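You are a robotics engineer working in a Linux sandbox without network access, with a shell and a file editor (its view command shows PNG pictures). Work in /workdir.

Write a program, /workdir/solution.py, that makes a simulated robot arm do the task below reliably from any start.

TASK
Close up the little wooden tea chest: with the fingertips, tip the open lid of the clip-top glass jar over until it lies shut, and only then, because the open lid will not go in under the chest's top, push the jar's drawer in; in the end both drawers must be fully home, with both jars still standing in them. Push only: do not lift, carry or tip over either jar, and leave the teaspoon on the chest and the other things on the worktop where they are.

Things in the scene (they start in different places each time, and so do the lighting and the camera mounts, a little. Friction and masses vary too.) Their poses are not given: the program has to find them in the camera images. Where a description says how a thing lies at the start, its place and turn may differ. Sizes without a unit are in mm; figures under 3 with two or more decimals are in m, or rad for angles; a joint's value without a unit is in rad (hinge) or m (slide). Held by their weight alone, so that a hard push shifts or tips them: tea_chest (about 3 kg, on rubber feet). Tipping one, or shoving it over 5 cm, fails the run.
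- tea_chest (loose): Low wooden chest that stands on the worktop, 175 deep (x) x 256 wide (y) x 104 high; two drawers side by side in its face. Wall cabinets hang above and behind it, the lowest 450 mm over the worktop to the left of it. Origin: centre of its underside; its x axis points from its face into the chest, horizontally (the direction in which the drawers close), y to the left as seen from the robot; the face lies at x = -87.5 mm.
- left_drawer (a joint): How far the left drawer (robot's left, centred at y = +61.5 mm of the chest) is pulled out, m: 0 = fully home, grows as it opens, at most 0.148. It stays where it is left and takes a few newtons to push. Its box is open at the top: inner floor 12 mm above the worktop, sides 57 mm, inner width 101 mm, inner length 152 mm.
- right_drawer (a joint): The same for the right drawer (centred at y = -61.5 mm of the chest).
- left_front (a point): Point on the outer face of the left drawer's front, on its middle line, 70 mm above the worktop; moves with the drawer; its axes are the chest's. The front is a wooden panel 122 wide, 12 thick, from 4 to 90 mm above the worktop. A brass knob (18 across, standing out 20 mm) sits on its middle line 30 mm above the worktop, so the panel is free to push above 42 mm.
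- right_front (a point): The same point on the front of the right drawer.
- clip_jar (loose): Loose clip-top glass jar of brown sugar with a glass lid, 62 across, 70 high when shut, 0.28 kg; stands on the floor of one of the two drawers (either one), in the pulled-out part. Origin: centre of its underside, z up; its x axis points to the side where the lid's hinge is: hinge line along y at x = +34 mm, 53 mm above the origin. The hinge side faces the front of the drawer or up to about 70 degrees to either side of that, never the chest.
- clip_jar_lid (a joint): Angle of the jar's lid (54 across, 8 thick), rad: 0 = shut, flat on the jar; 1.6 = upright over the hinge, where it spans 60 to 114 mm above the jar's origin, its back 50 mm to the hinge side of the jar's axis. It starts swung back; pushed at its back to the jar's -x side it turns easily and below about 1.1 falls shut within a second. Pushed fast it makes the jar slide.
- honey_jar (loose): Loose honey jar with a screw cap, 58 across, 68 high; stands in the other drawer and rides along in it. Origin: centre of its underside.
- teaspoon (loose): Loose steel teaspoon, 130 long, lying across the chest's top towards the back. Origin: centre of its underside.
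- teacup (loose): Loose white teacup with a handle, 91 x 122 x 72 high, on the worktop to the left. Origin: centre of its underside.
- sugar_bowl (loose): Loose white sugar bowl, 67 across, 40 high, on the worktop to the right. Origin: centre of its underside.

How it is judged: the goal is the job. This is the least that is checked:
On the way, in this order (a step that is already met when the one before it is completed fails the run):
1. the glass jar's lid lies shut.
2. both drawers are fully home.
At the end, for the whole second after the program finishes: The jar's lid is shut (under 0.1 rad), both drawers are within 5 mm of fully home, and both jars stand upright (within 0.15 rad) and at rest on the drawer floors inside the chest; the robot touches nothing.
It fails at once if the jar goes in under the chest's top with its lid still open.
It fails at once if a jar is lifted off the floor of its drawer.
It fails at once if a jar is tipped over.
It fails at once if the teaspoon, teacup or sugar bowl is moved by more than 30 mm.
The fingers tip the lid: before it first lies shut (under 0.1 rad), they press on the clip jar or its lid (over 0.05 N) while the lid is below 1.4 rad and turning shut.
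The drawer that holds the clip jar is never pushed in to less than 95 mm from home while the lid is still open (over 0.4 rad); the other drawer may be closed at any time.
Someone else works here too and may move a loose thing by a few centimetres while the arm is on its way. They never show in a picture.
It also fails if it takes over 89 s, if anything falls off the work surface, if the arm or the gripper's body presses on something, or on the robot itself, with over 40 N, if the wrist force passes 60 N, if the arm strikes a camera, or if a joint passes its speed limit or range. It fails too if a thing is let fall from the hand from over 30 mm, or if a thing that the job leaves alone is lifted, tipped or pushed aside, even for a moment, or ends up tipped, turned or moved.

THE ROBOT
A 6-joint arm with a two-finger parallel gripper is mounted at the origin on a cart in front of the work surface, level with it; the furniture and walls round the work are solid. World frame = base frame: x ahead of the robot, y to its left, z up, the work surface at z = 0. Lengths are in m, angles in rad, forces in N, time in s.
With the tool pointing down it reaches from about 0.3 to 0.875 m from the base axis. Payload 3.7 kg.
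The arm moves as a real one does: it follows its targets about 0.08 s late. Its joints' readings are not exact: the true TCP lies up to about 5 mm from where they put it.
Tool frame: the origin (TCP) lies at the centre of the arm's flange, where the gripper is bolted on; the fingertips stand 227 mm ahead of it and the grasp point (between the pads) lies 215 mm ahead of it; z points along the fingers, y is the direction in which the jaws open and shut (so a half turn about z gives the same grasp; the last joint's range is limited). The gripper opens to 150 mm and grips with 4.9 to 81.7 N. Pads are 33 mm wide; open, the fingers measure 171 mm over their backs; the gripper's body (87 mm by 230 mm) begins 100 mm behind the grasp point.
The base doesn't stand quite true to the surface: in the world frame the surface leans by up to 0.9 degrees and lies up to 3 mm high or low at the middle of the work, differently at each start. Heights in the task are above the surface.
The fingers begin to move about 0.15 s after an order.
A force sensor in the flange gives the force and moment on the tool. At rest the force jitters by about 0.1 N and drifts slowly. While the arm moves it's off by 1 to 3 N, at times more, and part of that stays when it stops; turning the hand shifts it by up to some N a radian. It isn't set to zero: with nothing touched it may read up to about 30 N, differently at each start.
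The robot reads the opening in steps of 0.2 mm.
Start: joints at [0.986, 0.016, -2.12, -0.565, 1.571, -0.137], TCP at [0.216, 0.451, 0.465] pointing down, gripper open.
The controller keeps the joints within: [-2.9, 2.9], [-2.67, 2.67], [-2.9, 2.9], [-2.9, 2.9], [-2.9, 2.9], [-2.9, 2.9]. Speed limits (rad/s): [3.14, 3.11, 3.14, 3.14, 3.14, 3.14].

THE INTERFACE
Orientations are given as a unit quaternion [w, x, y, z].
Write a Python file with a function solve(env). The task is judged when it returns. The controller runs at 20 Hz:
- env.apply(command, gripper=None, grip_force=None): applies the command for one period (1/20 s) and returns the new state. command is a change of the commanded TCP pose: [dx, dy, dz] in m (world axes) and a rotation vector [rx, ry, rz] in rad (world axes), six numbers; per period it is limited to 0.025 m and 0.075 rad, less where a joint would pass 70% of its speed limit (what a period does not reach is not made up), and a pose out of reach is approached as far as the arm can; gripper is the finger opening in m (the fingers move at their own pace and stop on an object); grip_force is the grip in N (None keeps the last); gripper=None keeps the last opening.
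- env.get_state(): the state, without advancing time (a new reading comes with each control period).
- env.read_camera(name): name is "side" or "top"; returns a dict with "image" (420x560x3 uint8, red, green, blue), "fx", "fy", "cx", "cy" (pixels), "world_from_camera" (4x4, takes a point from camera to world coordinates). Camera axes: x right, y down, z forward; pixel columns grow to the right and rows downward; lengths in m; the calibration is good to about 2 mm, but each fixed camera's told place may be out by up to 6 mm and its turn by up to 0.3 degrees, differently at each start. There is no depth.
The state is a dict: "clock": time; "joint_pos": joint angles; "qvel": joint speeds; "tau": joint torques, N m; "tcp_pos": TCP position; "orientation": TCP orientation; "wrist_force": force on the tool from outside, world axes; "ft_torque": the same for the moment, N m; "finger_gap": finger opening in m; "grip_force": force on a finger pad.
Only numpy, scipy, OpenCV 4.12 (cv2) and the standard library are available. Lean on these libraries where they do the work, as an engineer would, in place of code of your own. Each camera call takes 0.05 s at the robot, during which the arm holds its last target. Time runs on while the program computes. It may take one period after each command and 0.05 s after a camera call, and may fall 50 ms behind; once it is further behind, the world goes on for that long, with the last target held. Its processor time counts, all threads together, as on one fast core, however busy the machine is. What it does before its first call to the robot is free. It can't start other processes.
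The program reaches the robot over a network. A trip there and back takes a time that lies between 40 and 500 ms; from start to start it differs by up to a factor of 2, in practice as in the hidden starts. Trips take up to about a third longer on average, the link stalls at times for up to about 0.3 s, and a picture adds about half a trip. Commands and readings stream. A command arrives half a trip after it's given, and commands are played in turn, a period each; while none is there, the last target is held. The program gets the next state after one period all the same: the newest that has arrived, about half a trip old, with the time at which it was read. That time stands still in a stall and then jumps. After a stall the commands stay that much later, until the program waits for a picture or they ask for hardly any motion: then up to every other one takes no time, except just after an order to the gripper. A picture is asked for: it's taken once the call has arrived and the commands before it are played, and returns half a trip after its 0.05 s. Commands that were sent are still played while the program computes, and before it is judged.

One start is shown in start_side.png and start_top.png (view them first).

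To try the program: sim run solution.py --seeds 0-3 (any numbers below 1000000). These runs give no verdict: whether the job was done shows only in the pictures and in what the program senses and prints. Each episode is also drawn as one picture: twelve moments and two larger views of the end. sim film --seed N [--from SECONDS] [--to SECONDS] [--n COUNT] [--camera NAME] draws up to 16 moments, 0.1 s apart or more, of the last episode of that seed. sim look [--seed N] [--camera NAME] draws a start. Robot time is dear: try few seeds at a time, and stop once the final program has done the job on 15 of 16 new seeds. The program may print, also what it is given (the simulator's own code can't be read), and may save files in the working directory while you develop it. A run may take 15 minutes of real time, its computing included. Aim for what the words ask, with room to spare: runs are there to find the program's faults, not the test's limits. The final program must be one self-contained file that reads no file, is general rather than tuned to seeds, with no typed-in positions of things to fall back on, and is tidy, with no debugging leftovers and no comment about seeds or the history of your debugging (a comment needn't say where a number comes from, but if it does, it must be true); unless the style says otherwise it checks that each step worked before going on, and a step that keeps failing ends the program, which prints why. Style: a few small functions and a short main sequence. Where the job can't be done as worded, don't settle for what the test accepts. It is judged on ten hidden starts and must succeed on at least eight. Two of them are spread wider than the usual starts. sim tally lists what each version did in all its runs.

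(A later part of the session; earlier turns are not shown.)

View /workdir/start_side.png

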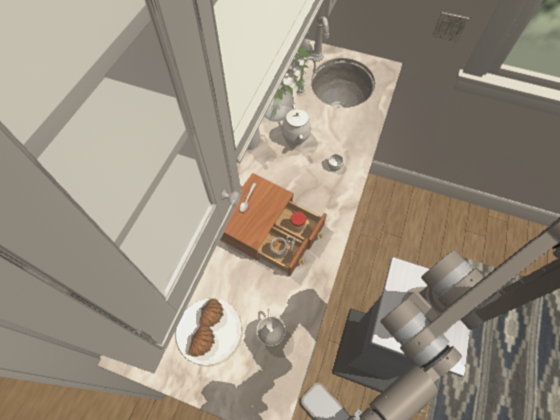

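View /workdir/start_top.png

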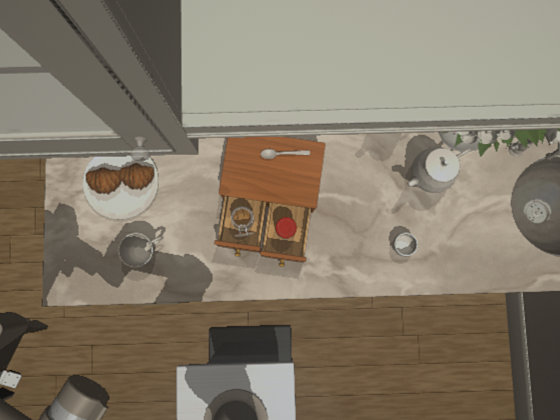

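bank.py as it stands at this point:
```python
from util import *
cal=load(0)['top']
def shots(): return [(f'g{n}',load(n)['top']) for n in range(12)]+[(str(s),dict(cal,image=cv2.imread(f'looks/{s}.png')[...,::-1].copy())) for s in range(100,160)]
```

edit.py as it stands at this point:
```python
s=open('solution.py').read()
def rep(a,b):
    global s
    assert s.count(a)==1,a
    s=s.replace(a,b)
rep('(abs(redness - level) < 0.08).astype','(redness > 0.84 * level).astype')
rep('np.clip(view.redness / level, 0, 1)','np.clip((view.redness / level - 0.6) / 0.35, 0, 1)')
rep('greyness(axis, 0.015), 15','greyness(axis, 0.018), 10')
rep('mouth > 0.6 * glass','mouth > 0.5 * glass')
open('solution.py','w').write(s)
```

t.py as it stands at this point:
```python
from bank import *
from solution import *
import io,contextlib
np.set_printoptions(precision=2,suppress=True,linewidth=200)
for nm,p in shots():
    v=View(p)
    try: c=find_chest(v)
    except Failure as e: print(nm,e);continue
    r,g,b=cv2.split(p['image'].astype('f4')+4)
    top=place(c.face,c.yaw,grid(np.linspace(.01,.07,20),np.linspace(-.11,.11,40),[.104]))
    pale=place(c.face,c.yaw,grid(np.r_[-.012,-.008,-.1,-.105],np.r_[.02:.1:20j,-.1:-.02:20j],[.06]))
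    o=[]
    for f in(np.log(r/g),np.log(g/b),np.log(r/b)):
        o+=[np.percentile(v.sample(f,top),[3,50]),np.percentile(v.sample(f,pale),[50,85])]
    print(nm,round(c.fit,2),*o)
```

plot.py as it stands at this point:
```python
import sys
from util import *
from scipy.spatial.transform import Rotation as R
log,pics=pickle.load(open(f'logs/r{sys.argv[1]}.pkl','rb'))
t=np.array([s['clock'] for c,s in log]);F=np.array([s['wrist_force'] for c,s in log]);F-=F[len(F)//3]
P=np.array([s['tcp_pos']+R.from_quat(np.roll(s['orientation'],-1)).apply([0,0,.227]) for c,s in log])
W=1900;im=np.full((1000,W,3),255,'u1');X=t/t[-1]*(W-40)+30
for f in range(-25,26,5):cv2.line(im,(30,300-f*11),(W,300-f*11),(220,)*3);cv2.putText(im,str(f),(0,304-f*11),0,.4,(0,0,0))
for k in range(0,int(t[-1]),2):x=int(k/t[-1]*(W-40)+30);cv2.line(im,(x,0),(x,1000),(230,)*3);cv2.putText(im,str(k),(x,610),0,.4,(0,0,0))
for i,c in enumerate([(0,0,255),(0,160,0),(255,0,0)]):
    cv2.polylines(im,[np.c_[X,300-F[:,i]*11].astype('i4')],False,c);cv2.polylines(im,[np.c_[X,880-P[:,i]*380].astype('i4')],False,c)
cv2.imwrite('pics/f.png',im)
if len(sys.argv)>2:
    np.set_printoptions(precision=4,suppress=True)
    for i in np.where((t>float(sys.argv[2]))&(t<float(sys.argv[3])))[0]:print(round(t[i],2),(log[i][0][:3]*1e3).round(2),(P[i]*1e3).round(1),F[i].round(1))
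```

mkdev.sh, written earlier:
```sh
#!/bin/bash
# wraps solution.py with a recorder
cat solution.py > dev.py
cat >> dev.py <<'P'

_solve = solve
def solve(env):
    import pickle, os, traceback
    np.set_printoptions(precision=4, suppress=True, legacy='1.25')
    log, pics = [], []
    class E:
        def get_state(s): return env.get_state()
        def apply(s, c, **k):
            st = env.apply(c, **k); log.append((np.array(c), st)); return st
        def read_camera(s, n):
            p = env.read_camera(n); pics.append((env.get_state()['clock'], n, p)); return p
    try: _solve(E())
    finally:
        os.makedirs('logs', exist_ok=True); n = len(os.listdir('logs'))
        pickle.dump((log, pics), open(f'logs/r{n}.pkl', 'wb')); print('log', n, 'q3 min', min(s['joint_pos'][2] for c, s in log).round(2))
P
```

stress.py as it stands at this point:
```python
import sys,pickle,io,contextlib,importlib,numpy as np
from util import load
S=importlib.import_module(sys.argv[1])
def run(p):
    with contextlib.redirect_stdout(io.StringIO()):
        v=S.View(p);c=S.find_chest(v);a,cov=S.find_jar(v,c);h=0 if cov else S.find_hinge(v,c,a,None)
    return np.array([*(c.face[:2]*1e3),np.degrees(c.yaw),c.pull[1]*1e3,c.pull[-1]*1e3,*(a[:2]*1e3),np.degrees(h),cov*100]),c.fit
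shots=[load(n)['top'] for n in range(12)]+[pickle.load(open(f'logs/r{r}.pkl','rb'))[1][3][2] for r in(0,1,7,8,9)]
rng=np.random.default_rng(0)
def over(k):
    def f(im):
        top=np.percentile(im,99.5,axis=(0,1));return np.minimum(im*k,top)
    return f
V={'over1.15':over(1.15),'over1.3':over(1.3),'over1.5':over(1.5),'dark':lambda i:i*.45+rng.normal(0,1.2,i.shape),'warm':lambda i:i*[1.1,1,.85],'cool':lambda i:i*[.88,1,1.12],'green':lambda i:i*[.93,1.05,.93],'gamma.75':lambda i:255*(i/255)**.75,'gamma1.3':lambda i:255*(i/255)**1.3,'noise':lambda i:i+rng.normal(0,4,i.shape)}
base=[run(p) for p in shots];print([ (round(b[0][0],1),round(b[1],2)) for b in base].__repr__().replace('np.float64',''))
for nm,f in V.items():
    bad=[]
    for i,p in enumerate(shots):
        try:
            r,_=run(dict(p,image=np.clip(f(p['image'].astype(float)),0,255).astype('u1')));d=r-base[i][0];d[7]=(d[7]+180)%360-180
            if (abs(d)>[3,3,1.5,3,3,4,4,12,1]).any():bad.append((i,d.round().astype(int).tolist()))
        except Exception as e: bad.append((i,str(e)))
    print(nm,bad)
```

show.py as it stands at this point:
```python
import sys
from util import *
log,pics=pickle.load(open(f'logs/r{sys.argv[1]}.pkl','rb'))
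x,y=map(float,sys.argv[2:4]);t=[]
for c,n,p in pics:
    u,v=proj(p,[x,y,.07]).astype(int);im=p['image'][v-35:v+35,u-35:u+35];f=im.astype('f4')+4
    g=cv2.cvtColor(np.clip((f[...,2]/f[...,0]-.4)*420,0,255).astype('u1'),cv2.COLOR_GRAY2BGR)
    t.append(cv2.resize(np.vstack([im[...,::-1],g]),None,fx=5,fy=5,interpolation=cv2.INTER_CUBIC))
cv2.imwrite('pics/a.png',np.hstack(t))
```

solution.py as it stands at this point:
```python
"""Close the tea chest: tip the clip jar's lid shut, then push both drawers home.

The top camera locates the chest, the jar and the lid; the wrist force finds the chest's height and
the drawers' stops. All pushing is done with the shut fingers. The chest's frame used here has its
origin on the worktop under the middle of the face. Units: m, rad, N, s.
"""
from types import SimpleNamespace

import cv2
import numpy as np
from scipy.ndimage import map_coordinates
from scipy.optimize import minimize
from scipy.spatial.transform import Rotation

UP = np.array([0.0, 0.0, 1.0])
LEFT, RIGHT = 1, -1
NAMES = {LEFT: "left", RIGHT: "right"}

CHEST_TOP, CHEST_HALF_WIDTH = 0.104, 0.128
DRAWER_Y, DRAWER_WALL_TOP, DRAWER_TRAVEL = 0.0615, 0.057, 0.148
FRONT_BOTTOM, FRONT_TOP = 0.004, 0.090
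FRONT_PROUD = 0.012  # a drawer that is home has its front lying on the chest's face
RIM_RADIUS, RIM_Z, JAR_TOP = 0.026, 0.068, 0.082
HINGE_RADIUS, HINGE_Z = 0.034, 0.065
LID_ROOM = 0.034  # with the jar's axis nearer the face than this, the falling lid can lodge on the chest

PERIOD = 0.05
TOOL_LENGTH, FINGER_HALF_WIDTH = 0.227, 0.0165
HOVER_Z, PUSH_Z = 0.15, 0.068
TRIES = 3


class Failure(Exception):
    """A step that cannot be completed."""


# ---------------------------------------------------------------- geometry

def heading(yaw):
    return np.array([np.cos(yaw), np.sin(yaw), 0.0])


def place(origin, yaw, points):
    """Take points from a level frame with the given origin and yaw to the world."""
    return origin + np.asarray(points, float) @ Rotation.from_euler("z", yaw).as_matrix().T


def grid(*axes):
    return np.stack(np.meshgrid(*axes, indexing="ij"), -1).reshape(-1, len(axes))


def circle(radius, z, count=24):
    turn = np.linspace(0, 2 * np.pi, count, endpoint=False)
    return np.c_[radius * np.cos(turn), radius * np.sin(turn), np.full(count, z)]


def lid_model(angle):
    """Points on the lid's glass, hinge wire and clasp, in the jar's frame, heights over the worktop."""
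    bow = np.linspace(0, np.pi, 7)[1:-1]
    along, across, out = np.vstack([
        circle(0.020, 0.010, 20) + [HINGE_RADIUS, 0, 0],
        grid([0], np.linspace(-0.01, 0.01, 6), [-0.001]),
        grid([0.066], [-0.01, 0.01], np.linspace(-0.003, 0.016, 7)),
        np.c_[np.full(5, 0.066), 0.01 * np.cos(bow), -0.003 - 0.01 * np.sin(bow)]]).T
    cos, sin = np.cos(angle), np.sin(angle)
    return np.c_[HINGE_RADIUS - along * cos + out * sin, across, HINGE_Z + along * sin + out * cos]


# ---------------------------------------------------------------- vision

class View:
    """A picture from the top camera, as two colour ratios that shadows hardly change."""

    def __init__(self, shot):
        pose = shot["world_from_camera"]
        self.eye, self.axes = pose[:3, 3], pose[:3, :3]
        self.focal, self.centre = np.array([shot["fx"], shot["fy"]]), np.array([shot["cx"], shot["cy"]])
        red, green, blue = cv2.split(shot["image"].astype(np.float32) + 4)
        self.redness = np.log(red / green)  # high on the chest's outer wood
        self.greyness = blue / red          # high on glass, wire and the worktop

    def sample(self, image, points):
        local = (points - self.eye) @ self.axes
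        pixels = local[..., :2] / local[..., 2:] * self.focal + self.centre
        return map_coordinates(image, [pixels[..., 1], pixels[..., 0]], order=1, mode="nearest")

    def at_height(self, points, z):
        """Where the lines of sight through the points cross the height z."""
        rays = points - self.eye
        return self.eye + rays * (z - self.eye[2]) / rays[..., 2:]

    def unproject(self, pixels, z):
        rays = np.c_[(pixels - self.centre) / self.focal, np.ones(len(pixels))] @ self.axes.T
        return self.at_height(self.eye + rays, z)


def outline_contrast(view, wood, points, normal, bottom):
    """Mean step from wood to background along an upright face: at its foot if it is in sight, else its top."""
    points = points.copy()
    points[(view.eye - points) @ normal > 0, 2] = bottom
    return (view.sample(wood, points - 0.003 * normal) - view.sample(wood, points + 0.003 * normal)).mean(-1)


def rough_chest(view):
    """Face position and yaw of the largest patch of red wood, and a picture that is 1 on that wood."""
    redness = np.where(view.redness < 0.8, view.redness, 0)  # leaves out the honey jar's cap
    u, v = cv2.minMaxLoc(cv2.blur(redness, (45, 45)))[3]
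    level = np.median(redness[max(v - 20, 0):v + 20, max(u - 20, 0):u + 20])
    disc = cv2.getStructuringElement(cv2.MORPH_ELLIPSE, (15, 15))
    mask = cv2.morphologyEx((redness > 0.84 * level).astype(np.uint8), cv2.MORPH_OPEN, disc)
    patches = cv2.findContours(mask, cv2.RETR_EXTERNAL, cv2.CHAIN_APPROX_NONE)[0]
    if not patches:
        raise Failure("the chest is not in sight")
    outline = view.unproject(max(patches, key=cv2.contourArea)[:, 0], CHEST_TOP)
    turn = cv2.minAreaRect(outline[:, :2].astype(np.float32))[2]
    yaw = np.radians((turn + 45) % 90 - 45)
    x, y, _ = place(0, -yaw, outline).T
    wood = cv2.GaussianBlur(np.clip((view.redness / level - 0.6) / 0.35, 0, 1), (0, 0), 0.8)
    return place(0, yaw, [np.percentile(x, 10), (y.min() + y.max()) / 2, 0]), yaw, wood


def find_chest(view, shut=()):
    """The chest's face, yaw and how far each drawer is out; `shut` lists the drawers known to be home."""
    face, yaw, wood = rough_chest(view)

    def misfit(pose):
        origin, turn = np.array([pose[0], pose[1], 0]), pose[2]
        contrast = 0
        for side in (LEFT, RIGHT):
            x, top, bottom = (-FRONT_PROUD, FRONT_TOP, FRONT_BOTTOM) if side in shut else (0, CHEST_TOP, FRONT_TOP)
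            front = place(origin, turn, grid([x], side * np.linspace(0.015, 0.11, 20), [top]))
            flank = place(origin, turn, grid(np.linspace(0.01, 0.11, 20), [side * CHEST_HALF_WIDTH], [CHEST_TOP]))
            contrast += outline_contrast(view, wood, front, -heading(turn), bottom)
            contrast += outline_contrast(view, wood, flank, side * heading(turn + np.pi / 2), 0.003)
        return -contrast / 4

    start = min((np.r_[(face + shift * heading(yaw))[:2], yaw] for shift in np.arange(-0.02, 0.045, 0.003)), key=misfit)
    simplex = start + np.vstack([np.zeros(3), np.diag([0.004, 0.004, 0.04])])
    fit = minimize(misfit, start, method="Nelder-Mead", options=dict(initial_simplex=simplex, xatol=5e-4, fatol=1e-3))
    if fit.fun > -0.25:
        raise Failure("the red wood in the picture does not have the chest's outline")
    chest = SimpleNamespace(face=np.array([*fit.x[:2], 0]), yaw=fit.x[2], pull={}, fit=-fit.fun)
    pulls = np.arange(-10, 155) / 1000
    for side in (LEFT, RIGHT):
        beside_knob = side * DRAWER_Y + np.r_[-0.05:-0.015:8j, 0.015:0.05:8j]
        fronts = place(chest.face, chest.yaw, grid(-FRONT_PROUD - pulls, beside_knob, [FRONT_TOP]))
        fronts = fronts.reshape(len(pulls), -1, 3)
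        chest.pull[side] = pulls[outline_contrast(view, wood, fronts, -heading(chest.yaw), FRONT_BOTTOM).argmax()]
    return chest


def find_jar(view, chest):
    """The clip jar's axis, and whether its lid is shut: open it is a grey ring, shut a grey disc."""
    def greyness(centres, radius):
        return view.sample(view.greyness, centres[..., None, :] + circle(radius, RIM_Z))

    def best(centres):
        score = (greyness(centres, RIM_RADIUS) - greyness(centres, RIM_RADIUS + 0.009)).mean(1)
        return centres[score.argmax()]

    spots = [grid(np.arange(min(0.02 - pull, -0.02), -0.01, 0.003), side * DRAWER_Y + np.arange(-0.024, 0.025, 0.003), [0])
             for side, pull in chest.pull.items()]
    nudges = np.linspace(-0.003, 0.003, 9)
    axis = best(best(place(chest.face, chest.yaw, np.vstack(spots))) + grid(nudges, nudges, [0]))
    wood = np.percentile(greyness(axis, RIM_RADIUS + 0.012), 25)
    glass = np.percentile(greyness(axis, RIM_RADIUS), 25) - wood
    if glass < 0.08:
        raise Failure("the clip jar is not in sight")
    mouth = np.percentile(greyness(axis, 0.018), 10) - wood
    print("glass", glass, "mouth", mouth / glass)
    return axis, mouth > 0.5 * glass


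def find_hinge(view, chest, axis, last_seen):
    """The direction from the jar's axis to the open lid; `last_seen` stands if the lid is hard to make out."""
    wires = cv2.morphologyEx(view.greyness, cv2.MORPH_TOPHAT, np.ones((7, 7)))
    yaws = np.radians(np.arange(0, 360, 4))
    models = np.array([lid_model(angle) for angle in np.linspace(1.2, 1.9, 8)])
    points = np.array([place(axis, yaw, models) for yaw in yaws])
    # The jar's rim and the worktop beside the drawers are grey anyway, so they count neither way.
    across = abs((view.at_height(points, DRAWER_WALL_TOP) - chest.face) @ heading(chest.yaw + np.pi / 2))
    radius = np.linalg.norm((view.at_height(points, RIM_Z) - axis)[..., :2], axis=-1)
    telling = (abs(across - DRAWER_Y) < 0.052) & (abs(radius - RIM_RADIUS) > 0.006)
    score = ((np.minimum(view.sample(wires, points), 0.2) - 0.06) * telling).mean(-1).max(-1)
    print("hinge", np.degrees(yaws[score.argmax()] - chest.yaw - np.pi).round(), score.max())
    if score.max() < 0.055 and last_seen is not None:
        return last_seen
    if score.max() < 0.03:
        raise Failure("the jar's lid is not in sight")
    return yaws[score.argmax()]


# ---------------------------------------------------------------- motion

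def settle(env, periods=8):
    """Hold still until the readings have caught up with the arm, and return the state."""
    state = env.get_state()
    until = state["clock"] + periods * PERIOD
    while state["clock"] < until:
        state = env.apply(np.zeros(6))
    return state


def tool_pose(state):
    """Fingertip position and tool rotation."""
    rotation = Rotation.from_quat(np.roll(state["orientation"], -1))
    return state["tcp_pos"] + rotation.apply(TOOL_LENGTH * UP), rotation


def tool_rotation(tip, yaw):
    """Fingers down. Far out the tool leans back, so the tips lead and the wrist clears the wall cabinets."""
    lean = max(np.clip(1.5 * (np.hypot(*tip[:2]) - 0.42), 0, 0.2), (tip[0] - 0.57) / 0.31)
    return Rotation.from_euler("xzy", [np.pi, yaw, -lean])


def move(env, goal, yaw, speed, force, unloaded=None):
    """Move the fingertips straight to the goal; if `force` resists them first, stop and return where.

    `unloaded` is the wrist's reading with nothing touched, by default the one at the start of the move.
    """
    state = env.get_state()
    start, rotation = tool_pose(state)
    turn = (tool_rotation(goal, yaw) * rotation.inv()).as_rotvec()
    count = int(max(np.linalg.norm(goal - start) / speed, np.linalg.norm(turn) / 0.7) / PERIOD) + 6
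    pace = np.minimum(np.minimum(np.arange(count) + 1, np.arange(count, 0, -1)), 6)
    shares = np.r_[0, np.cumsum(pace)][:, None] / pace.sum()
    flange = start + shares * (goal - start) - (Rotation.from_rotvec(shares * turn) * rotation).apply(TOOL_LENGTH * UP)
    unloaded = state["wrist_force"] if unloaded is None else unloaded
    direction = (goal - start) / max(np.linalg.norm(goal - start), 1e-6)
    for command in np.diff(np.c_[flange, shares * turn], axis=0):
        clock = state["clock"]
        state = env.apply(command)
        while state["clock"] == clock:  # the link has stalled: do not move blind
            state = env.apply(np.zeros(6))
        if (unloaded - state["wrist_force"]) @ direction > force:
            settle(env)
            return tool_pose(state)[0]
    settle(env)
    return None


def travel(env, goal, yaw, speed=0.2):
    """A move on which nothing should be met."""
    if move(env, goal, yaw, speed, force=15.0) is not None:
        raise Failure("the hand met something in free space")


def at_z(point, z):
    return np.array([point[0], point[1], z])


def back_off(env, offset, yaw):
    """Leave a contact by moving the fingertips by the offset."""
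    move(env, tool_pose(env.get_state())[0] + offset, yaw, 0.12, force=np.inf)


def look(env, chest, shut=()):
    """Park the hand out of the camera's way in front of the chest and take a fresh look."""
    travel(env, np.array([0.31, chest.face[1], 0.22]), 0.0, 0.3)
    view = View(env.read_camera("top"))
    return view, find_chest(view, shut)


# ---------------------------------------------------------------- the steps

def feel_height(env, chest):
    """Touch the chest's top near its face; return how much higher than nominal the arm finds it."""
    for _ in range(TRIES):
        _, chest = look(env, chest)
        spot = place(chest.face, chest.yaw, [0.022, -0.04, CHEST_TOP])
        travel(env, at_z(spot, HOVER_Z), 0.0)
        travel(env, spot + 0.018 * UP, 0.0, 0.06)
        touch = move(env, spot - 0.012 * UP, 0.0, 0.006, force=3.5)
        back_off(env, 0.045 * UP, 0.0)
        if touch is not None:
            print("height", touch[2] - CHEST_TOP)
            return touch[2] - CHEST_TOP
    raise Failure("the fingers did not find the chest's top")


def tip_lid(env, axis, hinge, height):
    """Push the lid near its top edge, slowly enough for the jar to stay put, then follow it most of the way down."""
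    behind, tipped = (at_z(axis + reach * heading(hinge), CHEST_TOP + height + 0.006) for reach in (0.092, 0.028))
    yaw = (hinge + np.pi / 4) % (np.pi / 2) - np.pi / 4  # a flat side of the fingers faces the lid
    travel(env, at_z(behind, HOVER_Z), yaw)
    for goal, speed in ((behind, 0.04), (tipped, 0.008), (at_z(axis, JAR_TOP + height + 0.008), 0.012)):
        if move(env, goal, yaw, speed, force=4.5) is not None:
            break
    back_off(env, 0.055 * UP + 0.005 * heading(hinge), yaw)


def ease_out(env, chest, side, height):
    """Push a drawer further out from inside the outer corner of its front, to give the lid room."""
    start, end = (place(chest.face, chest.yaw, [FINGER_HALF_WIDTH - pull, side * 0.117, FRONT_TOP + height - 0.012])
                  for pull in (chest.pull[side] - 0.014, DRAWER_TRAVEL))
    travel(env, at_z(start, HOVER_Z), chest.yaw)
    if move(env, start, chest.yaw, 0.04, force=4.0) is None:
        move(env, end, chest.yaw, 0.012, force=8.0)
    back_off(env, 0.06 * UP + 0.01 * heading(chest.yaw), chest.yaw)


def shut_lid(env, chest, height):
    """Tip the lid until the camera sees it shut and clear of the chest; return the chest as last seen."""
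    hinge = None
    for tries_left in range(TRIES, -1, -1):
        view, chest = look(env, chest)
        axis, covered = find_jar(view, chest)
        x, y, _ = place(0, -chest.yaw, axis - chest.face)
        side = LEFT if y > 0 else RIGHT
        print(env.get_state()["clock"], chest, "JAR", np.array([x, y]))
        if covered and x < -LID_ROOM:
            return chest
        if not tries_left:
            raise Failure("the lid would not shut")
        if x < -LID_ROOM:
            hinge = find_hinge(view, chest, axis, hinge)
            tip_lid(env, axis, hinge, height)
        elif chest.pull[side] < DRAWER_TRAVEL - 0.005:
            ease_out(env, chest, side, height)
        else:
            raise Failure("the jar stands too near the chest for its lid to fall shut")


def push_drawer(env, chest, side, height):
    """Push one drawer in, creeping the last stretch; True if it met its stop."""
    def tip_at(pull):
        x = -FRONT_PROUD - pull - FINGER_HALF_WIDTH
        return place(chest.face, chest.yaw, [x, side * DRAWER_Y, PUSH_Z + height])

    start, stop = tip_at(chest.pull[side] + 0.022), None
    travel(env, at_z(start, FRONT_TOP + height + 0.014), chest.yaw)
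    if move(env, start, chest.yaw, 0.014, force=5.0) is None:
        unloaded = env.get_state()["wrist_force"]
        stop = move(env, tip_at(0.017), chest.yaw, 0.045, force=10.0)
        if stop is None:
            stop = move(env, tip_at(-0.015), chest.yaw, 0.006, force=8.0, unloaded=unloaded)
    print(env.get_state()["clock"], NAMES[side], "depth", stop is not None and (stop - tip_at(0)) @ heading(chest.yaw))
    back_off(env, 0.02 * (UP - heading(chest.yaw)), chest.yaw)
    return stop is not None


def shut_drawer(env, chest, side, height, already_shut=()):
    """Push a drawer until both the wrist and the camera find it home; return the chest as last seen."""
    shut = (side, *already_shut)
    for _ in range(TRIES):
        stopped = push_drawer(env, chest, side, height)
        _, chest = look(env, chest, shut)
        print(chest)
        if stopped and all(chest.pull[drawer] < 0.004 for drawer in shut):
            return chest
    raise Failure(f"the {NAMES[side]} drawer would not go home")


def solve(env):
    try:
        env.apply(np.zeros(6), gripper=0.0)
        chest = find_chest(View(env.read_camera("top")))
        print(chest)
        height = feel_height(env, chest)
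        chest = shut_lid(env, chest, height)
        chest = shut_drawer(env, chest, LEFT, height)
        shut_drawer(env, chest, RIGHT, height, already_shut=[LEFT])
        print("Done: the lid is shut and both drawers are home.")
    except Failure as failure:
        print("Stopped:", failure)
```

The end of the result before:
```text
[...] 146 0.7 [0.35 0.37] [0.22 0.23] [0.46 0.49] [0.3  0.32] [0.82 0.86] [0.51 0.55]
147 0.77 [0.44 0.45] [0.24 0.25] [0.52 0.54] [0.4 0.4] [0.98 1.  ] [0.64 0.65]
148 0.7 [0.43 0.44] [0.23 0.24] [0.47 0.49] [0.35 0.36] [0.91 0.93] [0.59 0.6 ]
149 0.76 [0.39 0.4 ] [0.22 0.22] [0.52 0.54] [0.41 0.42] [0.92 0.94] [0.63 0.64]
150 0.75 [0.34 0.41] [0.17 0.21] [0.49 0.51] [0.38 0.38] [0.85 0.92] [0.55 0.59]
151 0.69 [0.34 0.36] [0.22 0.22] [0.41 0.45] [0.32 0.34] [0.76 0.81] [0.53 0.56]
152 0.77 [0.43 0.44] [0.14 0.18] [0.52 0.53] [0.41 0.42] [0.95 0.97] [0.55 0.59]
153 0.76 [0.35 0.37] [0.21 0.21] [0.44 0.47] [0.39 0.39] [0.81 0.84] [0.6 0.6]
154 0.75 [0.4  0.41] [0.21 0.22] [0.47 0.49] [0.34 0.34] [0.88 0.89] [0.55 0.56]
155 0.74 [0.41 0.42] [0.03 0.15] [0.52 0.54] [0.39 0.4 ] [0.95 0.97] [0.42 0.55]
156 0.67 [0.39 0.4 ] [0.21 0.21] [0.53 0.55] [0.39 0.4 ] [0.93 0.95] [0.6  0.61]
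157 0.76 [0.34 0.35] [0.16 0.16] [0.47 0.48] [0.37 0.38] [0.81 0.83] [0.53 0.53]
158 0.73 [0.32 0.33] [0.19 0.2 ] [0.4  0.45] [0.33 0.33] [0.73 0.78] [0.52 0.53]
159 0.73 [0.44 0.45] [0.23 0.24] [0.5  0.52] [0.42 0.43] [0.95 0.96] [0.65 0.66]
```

```bash
cd /workdir; cat > edit.py <<'E'
s=open('solution.py').read()
def rep(a,b):
    global s
    assert s.count(a)==1,a
    s=s.replace(a,b)
rep('''        self.redness = np.log(red / green)  # high on the chest's outer wood
        self.greyness = blue / red          # high on glass, wire and the worktop
''','''        self.red_cap = (red > 2.2 * green).astype(np.float32)
        self.greyness = blue / red  # high on glass, wire and the worktop, lowest on the chest's outer wood
''')
rep('as two colour ratios that shadows hardly change','as colour ratios, which shadows hardly change')
rep('''    redness = np.where(view.redness < 0.8, view.redness, 0)  # leaves out the honey jar's cap
    u, v = cv2.minMaxLoc(cv2.blur(redness, (45, 45)))[3]
    level = np.median(redness[max(v - 20, 0):v + 20, max(u - 20, 0):u + 20])
''','''    warmth = -np.log(view.greyness) * (1 - view.red_cap)
    u, v = cv2.minMaxLoc(cv2.blur(warmth, (61, 37)))[3]
    warmth /= np.median(warmth[max(v - 18, 0):v + 18, max(u - 30, 0):u + 30])
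''')
rep('''    mask = cv2.morphologyEx((redness > 0.84 * level).astype(np.uint8), cv2.MORPH_OPEN, disc)''','''    mask = cv2.morphologyEx((cv2.blur(warmth, (3, 3)) > 0.85).astype(np.uint8), cv2.MORPH_OPEN, disc)''')
rep('np.clip((view.redness / level - 0.6) / 0.35, 0, 1)','np.clip((warmth - 0.6) / 0.35, 0, 1)')
a=s.index('def find_jar');b=s.index('def find_hinge')
s=s[:a]+'''def find_jar(view, chest):
    """The clip jar's drawer and axis, and whether the lid covers it: open it is a grey ring, shut a grey disc."""
    def greyness(centres, radius):
        return view.sample(view.greyness, centres[..., None, :] + circle(radius, RIM_Z))

    def best(centres):
        step = np.sort(greyness(centres, RIM_RADIUS) - greyness(centres, RIM_RADIUS + 0.009))
        return centres[step[:, 3:-6].mean(1).argmax()]

    spots = {side: place(chest.face, chest.yaw, grid(np.arange(min(0.02 - pull, -0.02), -0.01, 0.003),
                                                     side * DRAWER_Y + np.arange(-0.024, 0.025, 0.003), [0]))
             for side, pull in chest.pull.items()}
    side = min(spots, key=lambda drawer: view.sample(view.red_cap, spots[drawer] + JAR_TOP * UP).mean())
    nudges = np.linspace(-0.003, 0.003, 9)
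    axis = best(best(spots[side]) + grid(nudges, nudges, [0]))
    wood = np.percentile(greyness(axis, RIM_RADIUS + 0.012), 25)
    glass = np.percentile(greyness(axis, RIM_RADIUS), 25) - wood
    if glass < 0.08:
        raise Failure("the clip jar is not in sight")
    mouth = np.percentile(greyness(axis, 0.018), 10) - wood
    print("glass", glass, "mouth", mouth / glass)
    return side, axis, mouth > 0.5 * glass


'''+s[b:]
rep('''        axis, covered = find_jar(view, chest)
        x, y, _ = place(0, -chest.yaw, axis - chest.face)
        side = LEFT if y > 0 else RIGHT
''','''        side, axis, covered = find_jar(view, chest)
        x, y, _ = place(0, -chest.yaw, axis - chest.face)
''')
open('solution.py','w').write(s)
s=open('stress.py').read()
s=s.replace('a,cov=','_,a,cov=').replace("shots=[load(n)['top'] for n in range(12)]+","import bank\nshots=[p for _,p in bank.shots()]+").replace("print([ (round","#").replace("print(nm,bad)","print(nm,len(bad),[(i,b if not isinstance(b,str) else b[4:12]) for i,b in bad][:12])")
open('stress.py','w').write(s)
E
python3 edit.py; python3 stress.py solution; cat > sheet.py <<'E'
from bank import *
from solution import *
import io,contextlib
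t=[];st=[]
for nm,p in shots():
    v=View(p);o=io.StringIO()
    with contextlib.redirect_stdout(o):
        c=find_chest(v);sd,a,cov=find_jar(v,c);h=find_hinge(v,c,a,None)
    w=o.getvalue().split();st.append([c.fit,float(w[1]),float(w[3]),float(w[-1]),*c.face[:2],c.yaw,*c.pull.values(),(a-c.face)@heading(c.yaw)])
    u0=proj(p,a+.07*UP).astype(int)-30;im=cv2.resize(p['image'][u0[1]:u0[1]+60,u0[0]:u0[0]+60,::-1],None,fx=3,fy=3,interpolation=cv2.INTER_CUBIC)
    px=lambda P:((proj(p,P)-u0+.5)*3).astype('i4')
    cv2.line(im,*px(np.array([a,a+.08*heading(h)])+.09*UP).tolist(),(0,255,0));cv2.circle(im,px(a+.068*UP).tolist(),2,(255,0,0),-1)
    cv2.polylines(im,[px(place(c.face,c.yaw,[[0,-.128,.104],[0,.128,.104]]))],0,(255,255,0));cv2.putText(im,nm,(0,12),0,.45,(255,255,255));t.append(im)
cv2.imwrite('pics/a.png',np.vstack([np.hstack(t[i:i+12]) for i in range(0,72,12)]))
np.set_printoptions(precision=3,suppress=True,linewidth=150);print('fit glass mouth hinge x y yaw pl pr jarx');print(np.min(st,0));print(np.max(st,0))
E
python3 sheet.py
```

View /workdir/pics/a.png

```text
over1.15 0 []
over1.3 10 [(6, [-1, 0, 0, 0, 0, -50, -9, -72, 0]), (8, [-1, 0, 0, -1, -1, -43, -18, 176, 100]), (10, [0, 0, 0, -1, 0, 1, -2, -24, 0]), (15, [0, 0, 0, 0, 0, -50, 7, -180, 100]), (25, [0, 0, 0, 0, 0, 52, -13, 104, 100]), (27, [-1, 0, 0, 1, 1, -38, -17, -88, 0]), (56, [0, 0, 0, 1, 0, 0, 1, 140, 0]), (67, [-1, 0, 0, 0, 0, -48, -17, -156, 100]), (74, [0, 0, 0, 0, 0, 5, 2, 0, 0]), (76, [-1, 0, 0, -1, -1, 22, -10, 0, 0])]
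over1.5 26 [(3, [0, 0, 0, 0, -1, -47, 5, -128, 100]), (4, [-16, 3, 0, -16, -16, -45, 23, 108, 0]), (5, [-3, 0, 0, -2, -2, 19, -14, 116, 100]), (6, 'red wood'), (8, [-8, 0, 0, -7, -7, -42, -19, 176, 100]), (10, [-2, 1, 0, -1, -1, 1, -4, -32, 0]), (13, [-11, -1, 0, -11, -10, 1, -3, 0, 0]), (15, [-1, 0, 0, -1, -1, -51, 7, -180, 100]), (17, [-18, 0, 0, -17, -17, -40, -17, -152, 100]), (21, [0, 0, 0, 0, 0, -47, -10, 112, 100]), (25, [-1, 0, 0, 0, -1, 49, -13, 104, 100]), (26, [-1, 0, 0, -1, -1, -48, -12, -132, 100])]
dark 0 []
warm 0 []
cool 2 [(28, [-2, 13, 0, 0, 0, 0, 0, 4, 0]), (33, [0, 4, 0, 0, 0, 0, 0, 0, 0])]
green 0 []
gamma.75 6 [(6, [0, 0, 0, 0, 0, -48, 111, -124, 100]), (12, [0, 0, 0, 0, 0, 51, 134, -128, 100]), (33, [0, 0, 0, 0, 0, -57, 137, -120, 100]), (34, [0, 0, 0, 0, 0, -39, 124, 124, 100]), (50, [0, 0, 0, 0, 0, 10, 107, 144, 100]), (70, [0, 0, 0, 0, 1, -54, 133, 124, 100])]
gamma1.3 0 []
noise 1 [(69, [0, 0, 0, 0, 0, 1, 1, -24, 0])]
fit glass mouth hinge x y yaw pl pr jarx
[ 0.55   0.198 -0.798  0.06   0.504 -0.301 -0.2    0.11   0.111 -0.081]
[ 0.761  0.344 -0.16   0.123  0.635 -0.043  0.208  0.134  0.133 -0.039]
```

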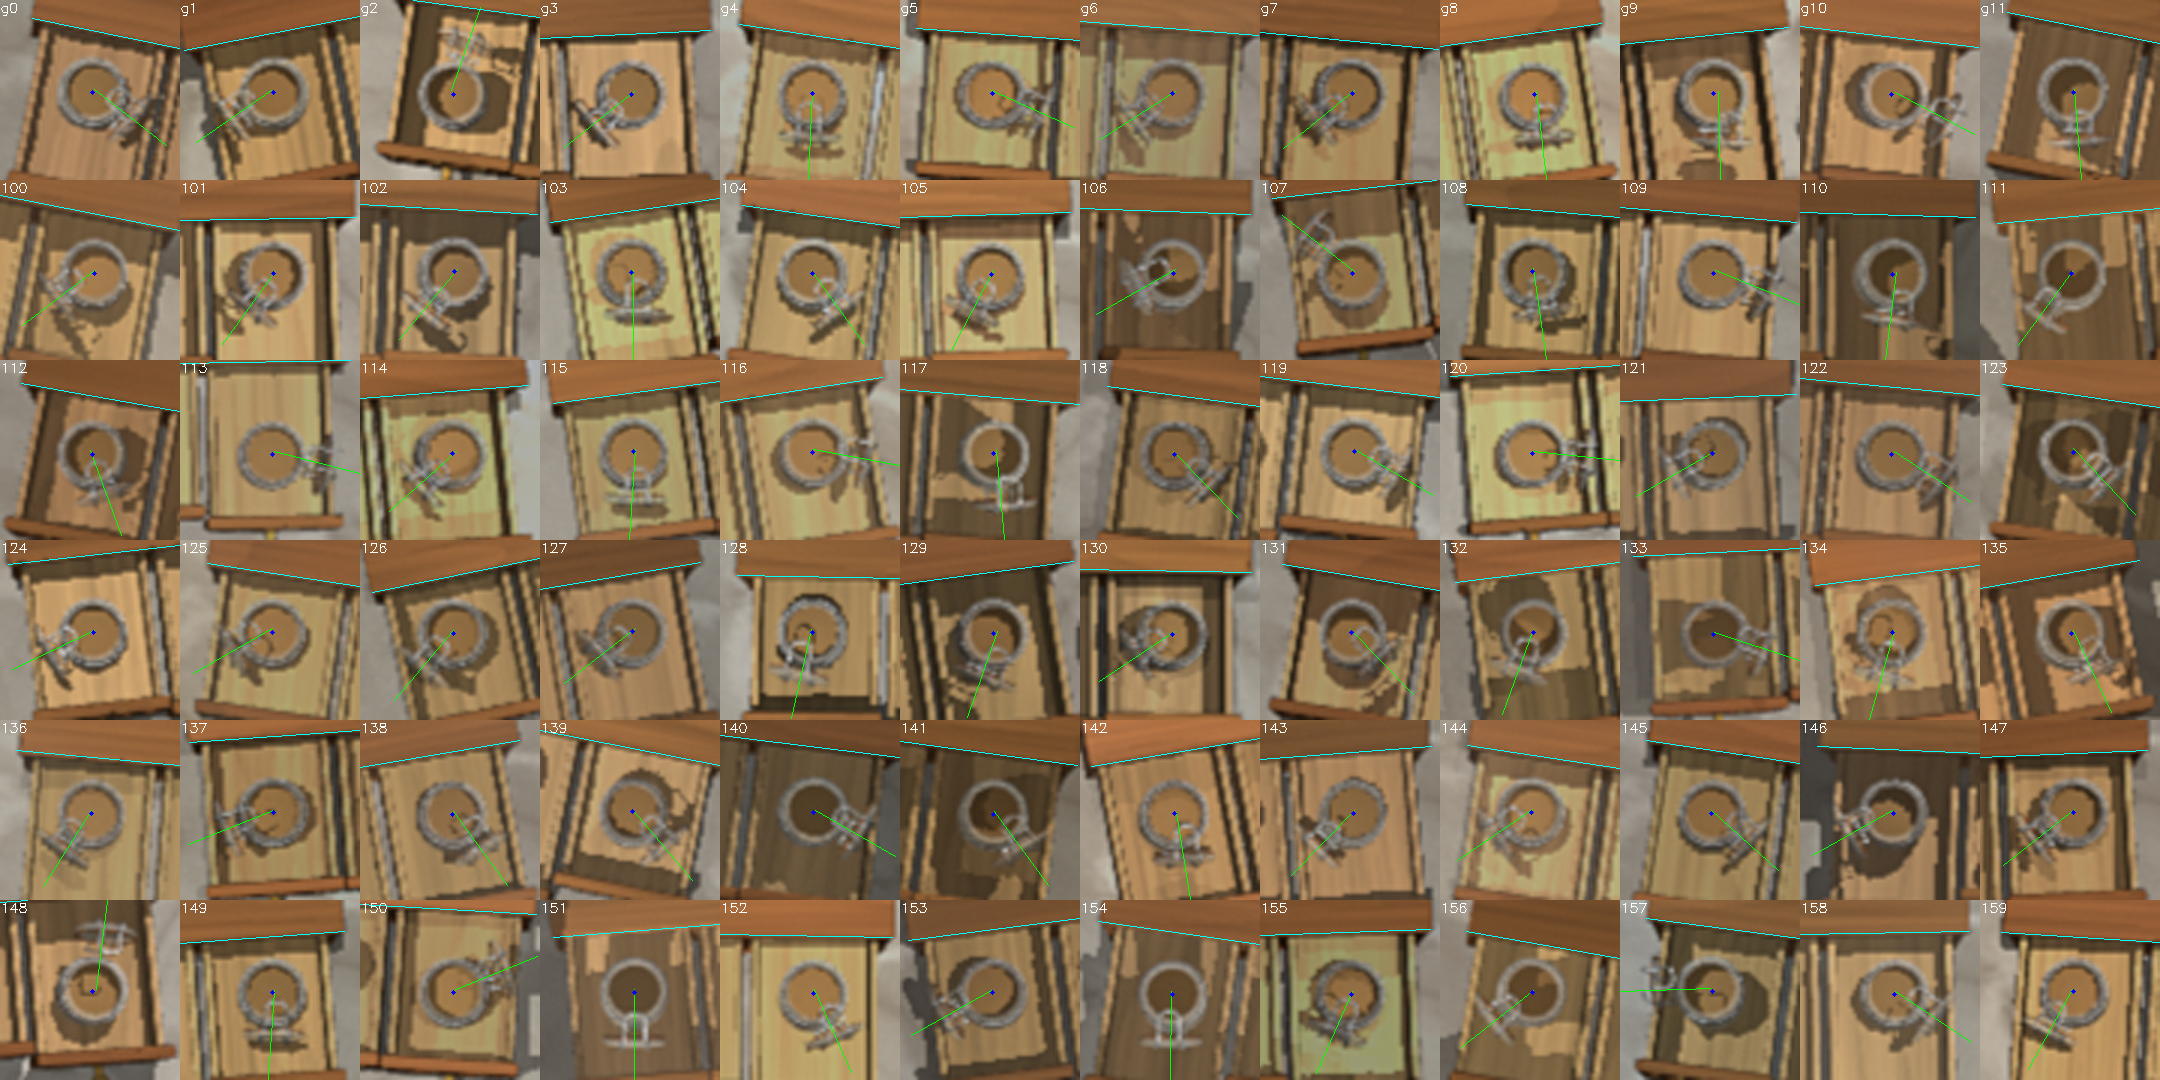

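```bash
cd /workdir; cat > edit.py <<'E'
s=open('solution.py').read()
def rep(a,b):
    global s
    assert s.count(a)==1,a
    s=s.replace(a,b)
rep('''        self.red_cap = (red > 2.2 * green).astype(np.float32)
''','''        self.redness = red / green  # highest on the honey jar's cap
''')
rep('(1 - view.red_cap)','(view.redness < 2.2)')
a=s.index('def find_jar');b=s.index('def find_hinge')
s=s[:a]+'''def find_jar(view, chest):
    """The clip jar's drawer and axis, and whether the lid covers it: open it is a grey ring, shut a grey disc."""
    def spots(side):
        depths = np.arange(min(0.02 - chest.pull[side], -0.02), -0.01, 0.003)
        return place(chest.face, chest.yaw, grid(depths, side * DRAWER_Y + np.arange(-0.024, 0.025, 0.003), [0]))

    def greyness(centres, radius):
        return view.sample(view.greyness, centres[..., None, :] + circle(radius, RIM_Z))

    def best(centres):
        step = np.sort(greyness(centres, RIM_RADIUS) - np.maximum(greyness(centres, RIM_RADIUS + 0.009), floor))
        return centres[step[:, 3:-6].mean(1).argmax()]

    side = min(NAMES, key=lambda drawer: np.percentile(view.sample(view.redness, spots(drawer) + JAR_TOP * UP), 80))
    floor = np.median(view.sample(view.greyness, spots(side) + RIM_Z * UP).clip(None, 1))
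    nudges = np.linspace(-0.003, 0.003, 9)
    axis = best(best(spots(side)) + grid(nudges, nudges, [0]))
    wood = np.percentile(greyness(axis, RIM_RADIUS + 0.012), 25)
    glass = np.percentile(greyness(axis, RIM_RADIUS), 25) - wood
    if glass < 0.08:
        raise Failure("the clip jar is not in sight")
    mouth = np.percentile(greyness(axis, 0.018), 10) - wood
    print("glass", glass, "mouth", mouth / glass)
    return side, axis, mouth > 0.5 * glass


'''+s[b:]
rep('np.median(view.sample(view.greyness, spots(side) + RIM_Z * UP).clip(None, 1))','np.median(greyness(spots(side), RIM_RADIUS + 0.009))')
rep('LID_ROOM = 0.034','LID_ROOM = 0.032')
rep('HOVER_Z, PUSH_Z = 0.15, 0.068','PARK_X, PARK_Z = 0.295, 0.22\nHOVER_Z, PUSH_Z = 0.15, 0.068')
rep('np.array([0.31, chest.face[1], 0.22])','np.array([PARK_X, chest.face[1], PARK_Z])')
a=s.index('def settle');b=s.index('def tool_pose')
s=s[:a]+'''def settle(env):
    """Hold until several fresh readings in a row show the arm at rest."""
    state, calm = env.get_state(), 0
    for _ in range(60):
        clock, state = state["clock"], env.apply(np.zeros(6))
        calm = calm + 1 if state["clock"] > clock and abs(state["qvel"]).max() < 0.03 else 0
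        if calm == 4:
            return
    raise Failure("the arm does not come to rest")


'''+s[b:]
a=s.index('def tool_rotation');b=s.index('def move')
s=s[:a]+'''def tool_rotation(tip, yaw):
    """Fingers down, leaning back when far out (tips lead, wrist clears the cabinets), forward when low and near."""
    lean = np.clip(1.5 * (np.hypot(*tip[:2]) - 0.42), -0.2 if tip[2] < PARK_Z else 0, 0.2)
    return Rotation.from_euler("xzy", [np.pi, yaw, -max(lean, (tip[0] - 0.57) / 0.31)])


'''+s[b:]
rep('''        raise Failure("the hand met something in free space")
''','''        raise Failure("the hand met something in free space")
    if np.linalg.norm(tool_pose(env.get_state())[0] - goal) > 0.01:
        raise Failure("a pose is out of reach")
''')
a=s.index('def ease_out');b=s.index('def push_drawer')
s=s[:a]+'''def ease_out(env, chest, side, hinge, height):
    """Give the lid room: push its drawer further out from inside the front, at a corner the lid leaves free."""
    if chest.pull[side] > DRAWER_TRAVEL - 0.005:
        raise Failure("the jar stands too near the chest for its lid to fall shut")
    y = side * (0.03 if side * np.sin(hinge - chest.yaw) > 0.25 else 0.117)
    start, end = (place(chest.face, chest.yaw, [FINGER_HALF_WIDTH - pull, y, FRONT_TOP + height - 0.012])
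                  for pull in (chest.pull[side] - 0.014, DRAWER_TRAVEL))
    travel(env, at_z(start, HOVER_Z), chest.yaw)
    for goal, speed in ((start + 0.022 * UP, 0.05), (start, 0.014), (end, 0.012)):
        if move(env, goal, chest.yaw, speed, force=7.0) is not None:
            break
    back_off(env, 0.07 * UP + 0.01 * heading(chest.yaw), chest.yaw)


def shut_lid(env, chest, height):
    """Tip the lid until the camera sees it shut and clear of the chest; return the chest as last seen."""
    hinge = None
    for tries_left in range(TRIES, -1, -1):
        view, chest = look(env, chest)
        side, axis, covered = find_jar(view, chest)
        has_room = (chest.face - axis) @ heading(chest.yaw) > LID_ROOM
        print(env.get_state()["clock"], chest, "JAR", place(0, -chest.yaw, axis - chest.face))
        if covered and has_room and hinge is not None:
            return chest
        if not tries_left:
            raise Failure("the lid would not shut")
        hinge = find_hinge(view, chest, axis, hinge)
        if has_room:
            tip_lid(env, axis, hinge, height)
        else:
            ease_out(env, chest, side, hinge, height)


'''+s[b:]
rep('0.006, force=8.0, unloaded','0.006, force=7.0, unloaded')
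open('solution.py','w').write(s)
E
python3 edit.py; python3 stress.py solution | cut -c1-300; python3 sheet.py; cat > t.py <<'E'
import pickle
from solution import *
for r,k,nm in [(0,3,'shut'),(1,3,'shut'),(3,4,'shut'),(5,4,'shut'),(7,3,'shut'),(8,3,'shut'),(9,3,'shut'),(4,4,'lodged'),(4,3,'near'),(2,3,'near'),(5,3,'half'),(6,3,'half'),(3,3,'1.2')]:
    v=View(pickle.load(open(f'logs/r{r}.pkl','rb'))[1][k][2]);print(nm,end=' ');c=find_chest(v);_,a,cov=find_jar(v,c);print('     ',cov,place(0,-c.yaw,a-c.face).round(3))
for r in(1,7,8,9):
    log,P=pickle.load(open(f'logs/r{r}.pkl','rb'))
    print([find_chest(View(p[2]),sh).pull for p,sh in zip(P[-2:],[(1,),(1,-1)])])
    z=np.array([not c.any() for c,s in log]);q=np.array([abs(s['qvel']).max() for c,s in log]);k=[i for i in range(7,len(z)) if z[i-7:i+1].all()];print(np.percentile(q[k],[50,90,100]), np.mean(np.diff([s['clock'] for c,s in log])==0))
E
python3 t.py; ./mkdev.sh; sed -i 's/^LID_ROOM = 0.032/LID_ROOM = 0.048/' dev.py; sim run dev.py --seeds 7; python3 plot.py 10
```

View /workdir/pics/f.png

```text
over1.15 0 []
over1.3 5 [(10, [0, 0, 0, -1, 0, 1, -2, -24, 0]), (15, [0, 0, 0, 0, 0, 1, 0, 24, 0]), (56, [0, 0, 0, 1, 0, 0, 0, -44, 0]), (67, [-1, 0, 0, 0, 0, -45, -15, -160, 100]), (74, [0, 0, 0, 0, 0, 4, 3, 0, 0])]
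over1.5 23 [(3, 'clip jar'), (4, [-16, 3, 0, -16, -16, 1, 2, 0, 0]), (6, 'red wood'), (8, [-8, 0, 0, -7, -7, -40, -17, 176, 100]), (10, [-2, 1, 0, -1, -1, 1, -4, -32, 0]), (13, [-11, -1, 0, -11, -10, 2, -3, 0, 0]), (15, [-1, 0, 0, -1, -1, -51, 7, -180, 100]), (17, [-18, 0, 0, -17, -17, 3, 1, 4, 0]),
dark 0 []
warm 0 []
cool 2 [(28, [-2, 13, 0, 0, 0, 0, 0, 4, 0]), (33, [0, 4, 0, 0, 0, 1, 0, 0, 0])]
green 0 []
gamma.75 0 []
gamma1.3 0 []
noise 0 []
fit glass mouth hinge x y yaw pl pr jarx
[ 0.55   0.205 -0.759  0.056  0.504 -0.301 -0.2    0.11   0.111 -0.081]
[ 0.761  0.344 -0.161  0.124  0.635 -0.043  0.208  0.134  0.133 -0.039]
shut glass 0.30453765 mouth 0.900599
      True [-0.051  0.061  0.   ]
shut glass 0.29608673 mouth 0.927726
      True [-0.081  0.064  0.   ]
shut glass 0.28891623 mouth 0.8877748
      True [-0.039 -0.039  0.   ]
shut glass 0.30733454 mouth 0.8617444
      True [-0.051 -0.061  0.   ]
shut glass 0.26974267 mouth 0.99221396
      True [-0.055  0.058  0.   ]
shut glass 0.33265615 mouth 0.9624619
      True [-0.043 -0.058  0.   ]
shut glass 0.2764972 mouth 0.9534124
      True [-0.054 -0.062  0.   ]
lodged glass 0.30251825 mouth 0.80143213
      True [-0.026  0.067  0.   ]
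near glass 0.29981744 mouth -0.11468455
      False [-0.025  0.064  0.   ]
near glass 0.3574662 mouth 0.17852929
      False [-0.018 -0.063  0.   ]
half glass 0.29612714 mouth -0.21856998
      False [-0.05  -0.062  0.   ]
half glass 0.29916674 mouth -0.2612491
      False [-0.053  0.059  0.   ]
1.2 glass 0.27149928 mouth -0.1501839
      False [-0.039 -0.039  0.   ]
[{1: np.float64(-0.001), -1: np.float64(0.128)}, {1: np.float64(-0.001), -1: np.float64(0.0)}]
[0.00356103 0.01608629 0.02142865] 0.001389854065323141
[{1: np.float64(-0.001), -1: np.float64(0.132)}, {1: np.float64(0.0), -1: np.float64(0.0)}]
[0.00247991 0.00690521 0.00849142] 0.0
[{1: np.float64(-0.001), -1: np.float64(0.131)}, {1: np.float64(0.0), -1: np.float64(0.0)}]
[0.00231306 0.00937821 0.01401547] 0.008488964346349746
[{1: np.float64(-0.001), -1: np.float64(0.121)}, {1: np.float64(0.0), -1: np.float64(0.0)}]
[0.00307557 0.00806096 0.0091682 ] 0.0
seed 7: ran (71.09 s, 0.06 s of it while the program computed)
  peaks (forces smoothed over 0.04 s; joint_speed as a share of its limit): {'wrist_N': 20.72, 'joint_speed': 0.44}
  printed:
    namespace(face=array([ 0.5401, -0.186 ,  0.    ]), yaw=-0.11043812425917235, pull={1: 0.119, -1: 0.13}, fit=0.6930034160614014)
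    height 0.0010205024098481758
    glass 0.32994086 mouth -0.20588923
    12.6167 namespace(face=array([ 0.54 , -0.186,  0.   ]), yaw=-0.10945533358577253, pull={1: 0.118, -1: 0.13}, fit=0.6928626298904419) JAR [-0.0412 -0.06    0.    ]
    hinge -46.0 0.09111148
    glass 0.29935992 mouth -0.2997183
    23.875 namespace(face=array([ 0.5399, -0.1859,  0.    ]), yaw=-0.11209979262839506, pull={1: 0.118, -1: 0.144}, fit=0.6900659203529358) JAR [-0.0559 -0.0601  0.    ]
    hinge -46.0 0.09501241
    glass 0.3196054 mouth 0.9324838
    41.6417 namespace(face=array([ 0.5399, -0.186 ,  0.    ]), yaw=-0.10981141619690232, pull={1: 0.118, -1: 0.145}, fit=0.6963048577308655) JAR [-0.0576 -0.0576  0.    ]
    53.0417 left depth -0.001074977087997958
    namespace(face=array([ 0.5426, -0.1847,  0.    ]), yaw=-0.13761554817132668, pull={1: -0.001, -1: 0.145}, fit=0.6693928241729736)
    67.1333 right depth -0.0012727269877573042
    namespace(face=array([ 0.5455, -0.1868,  0.    ]), yaw=-0.10799332099137235, pull={1: 0.0, -1: 0.0}, fit=0.7248853445053101)
    Done: the lid is shut and both drawers are home.
    log 10 q3 min -2.64
seed 7 drawn, picture: /workdir/pics/film_24_7.png
1 run
```

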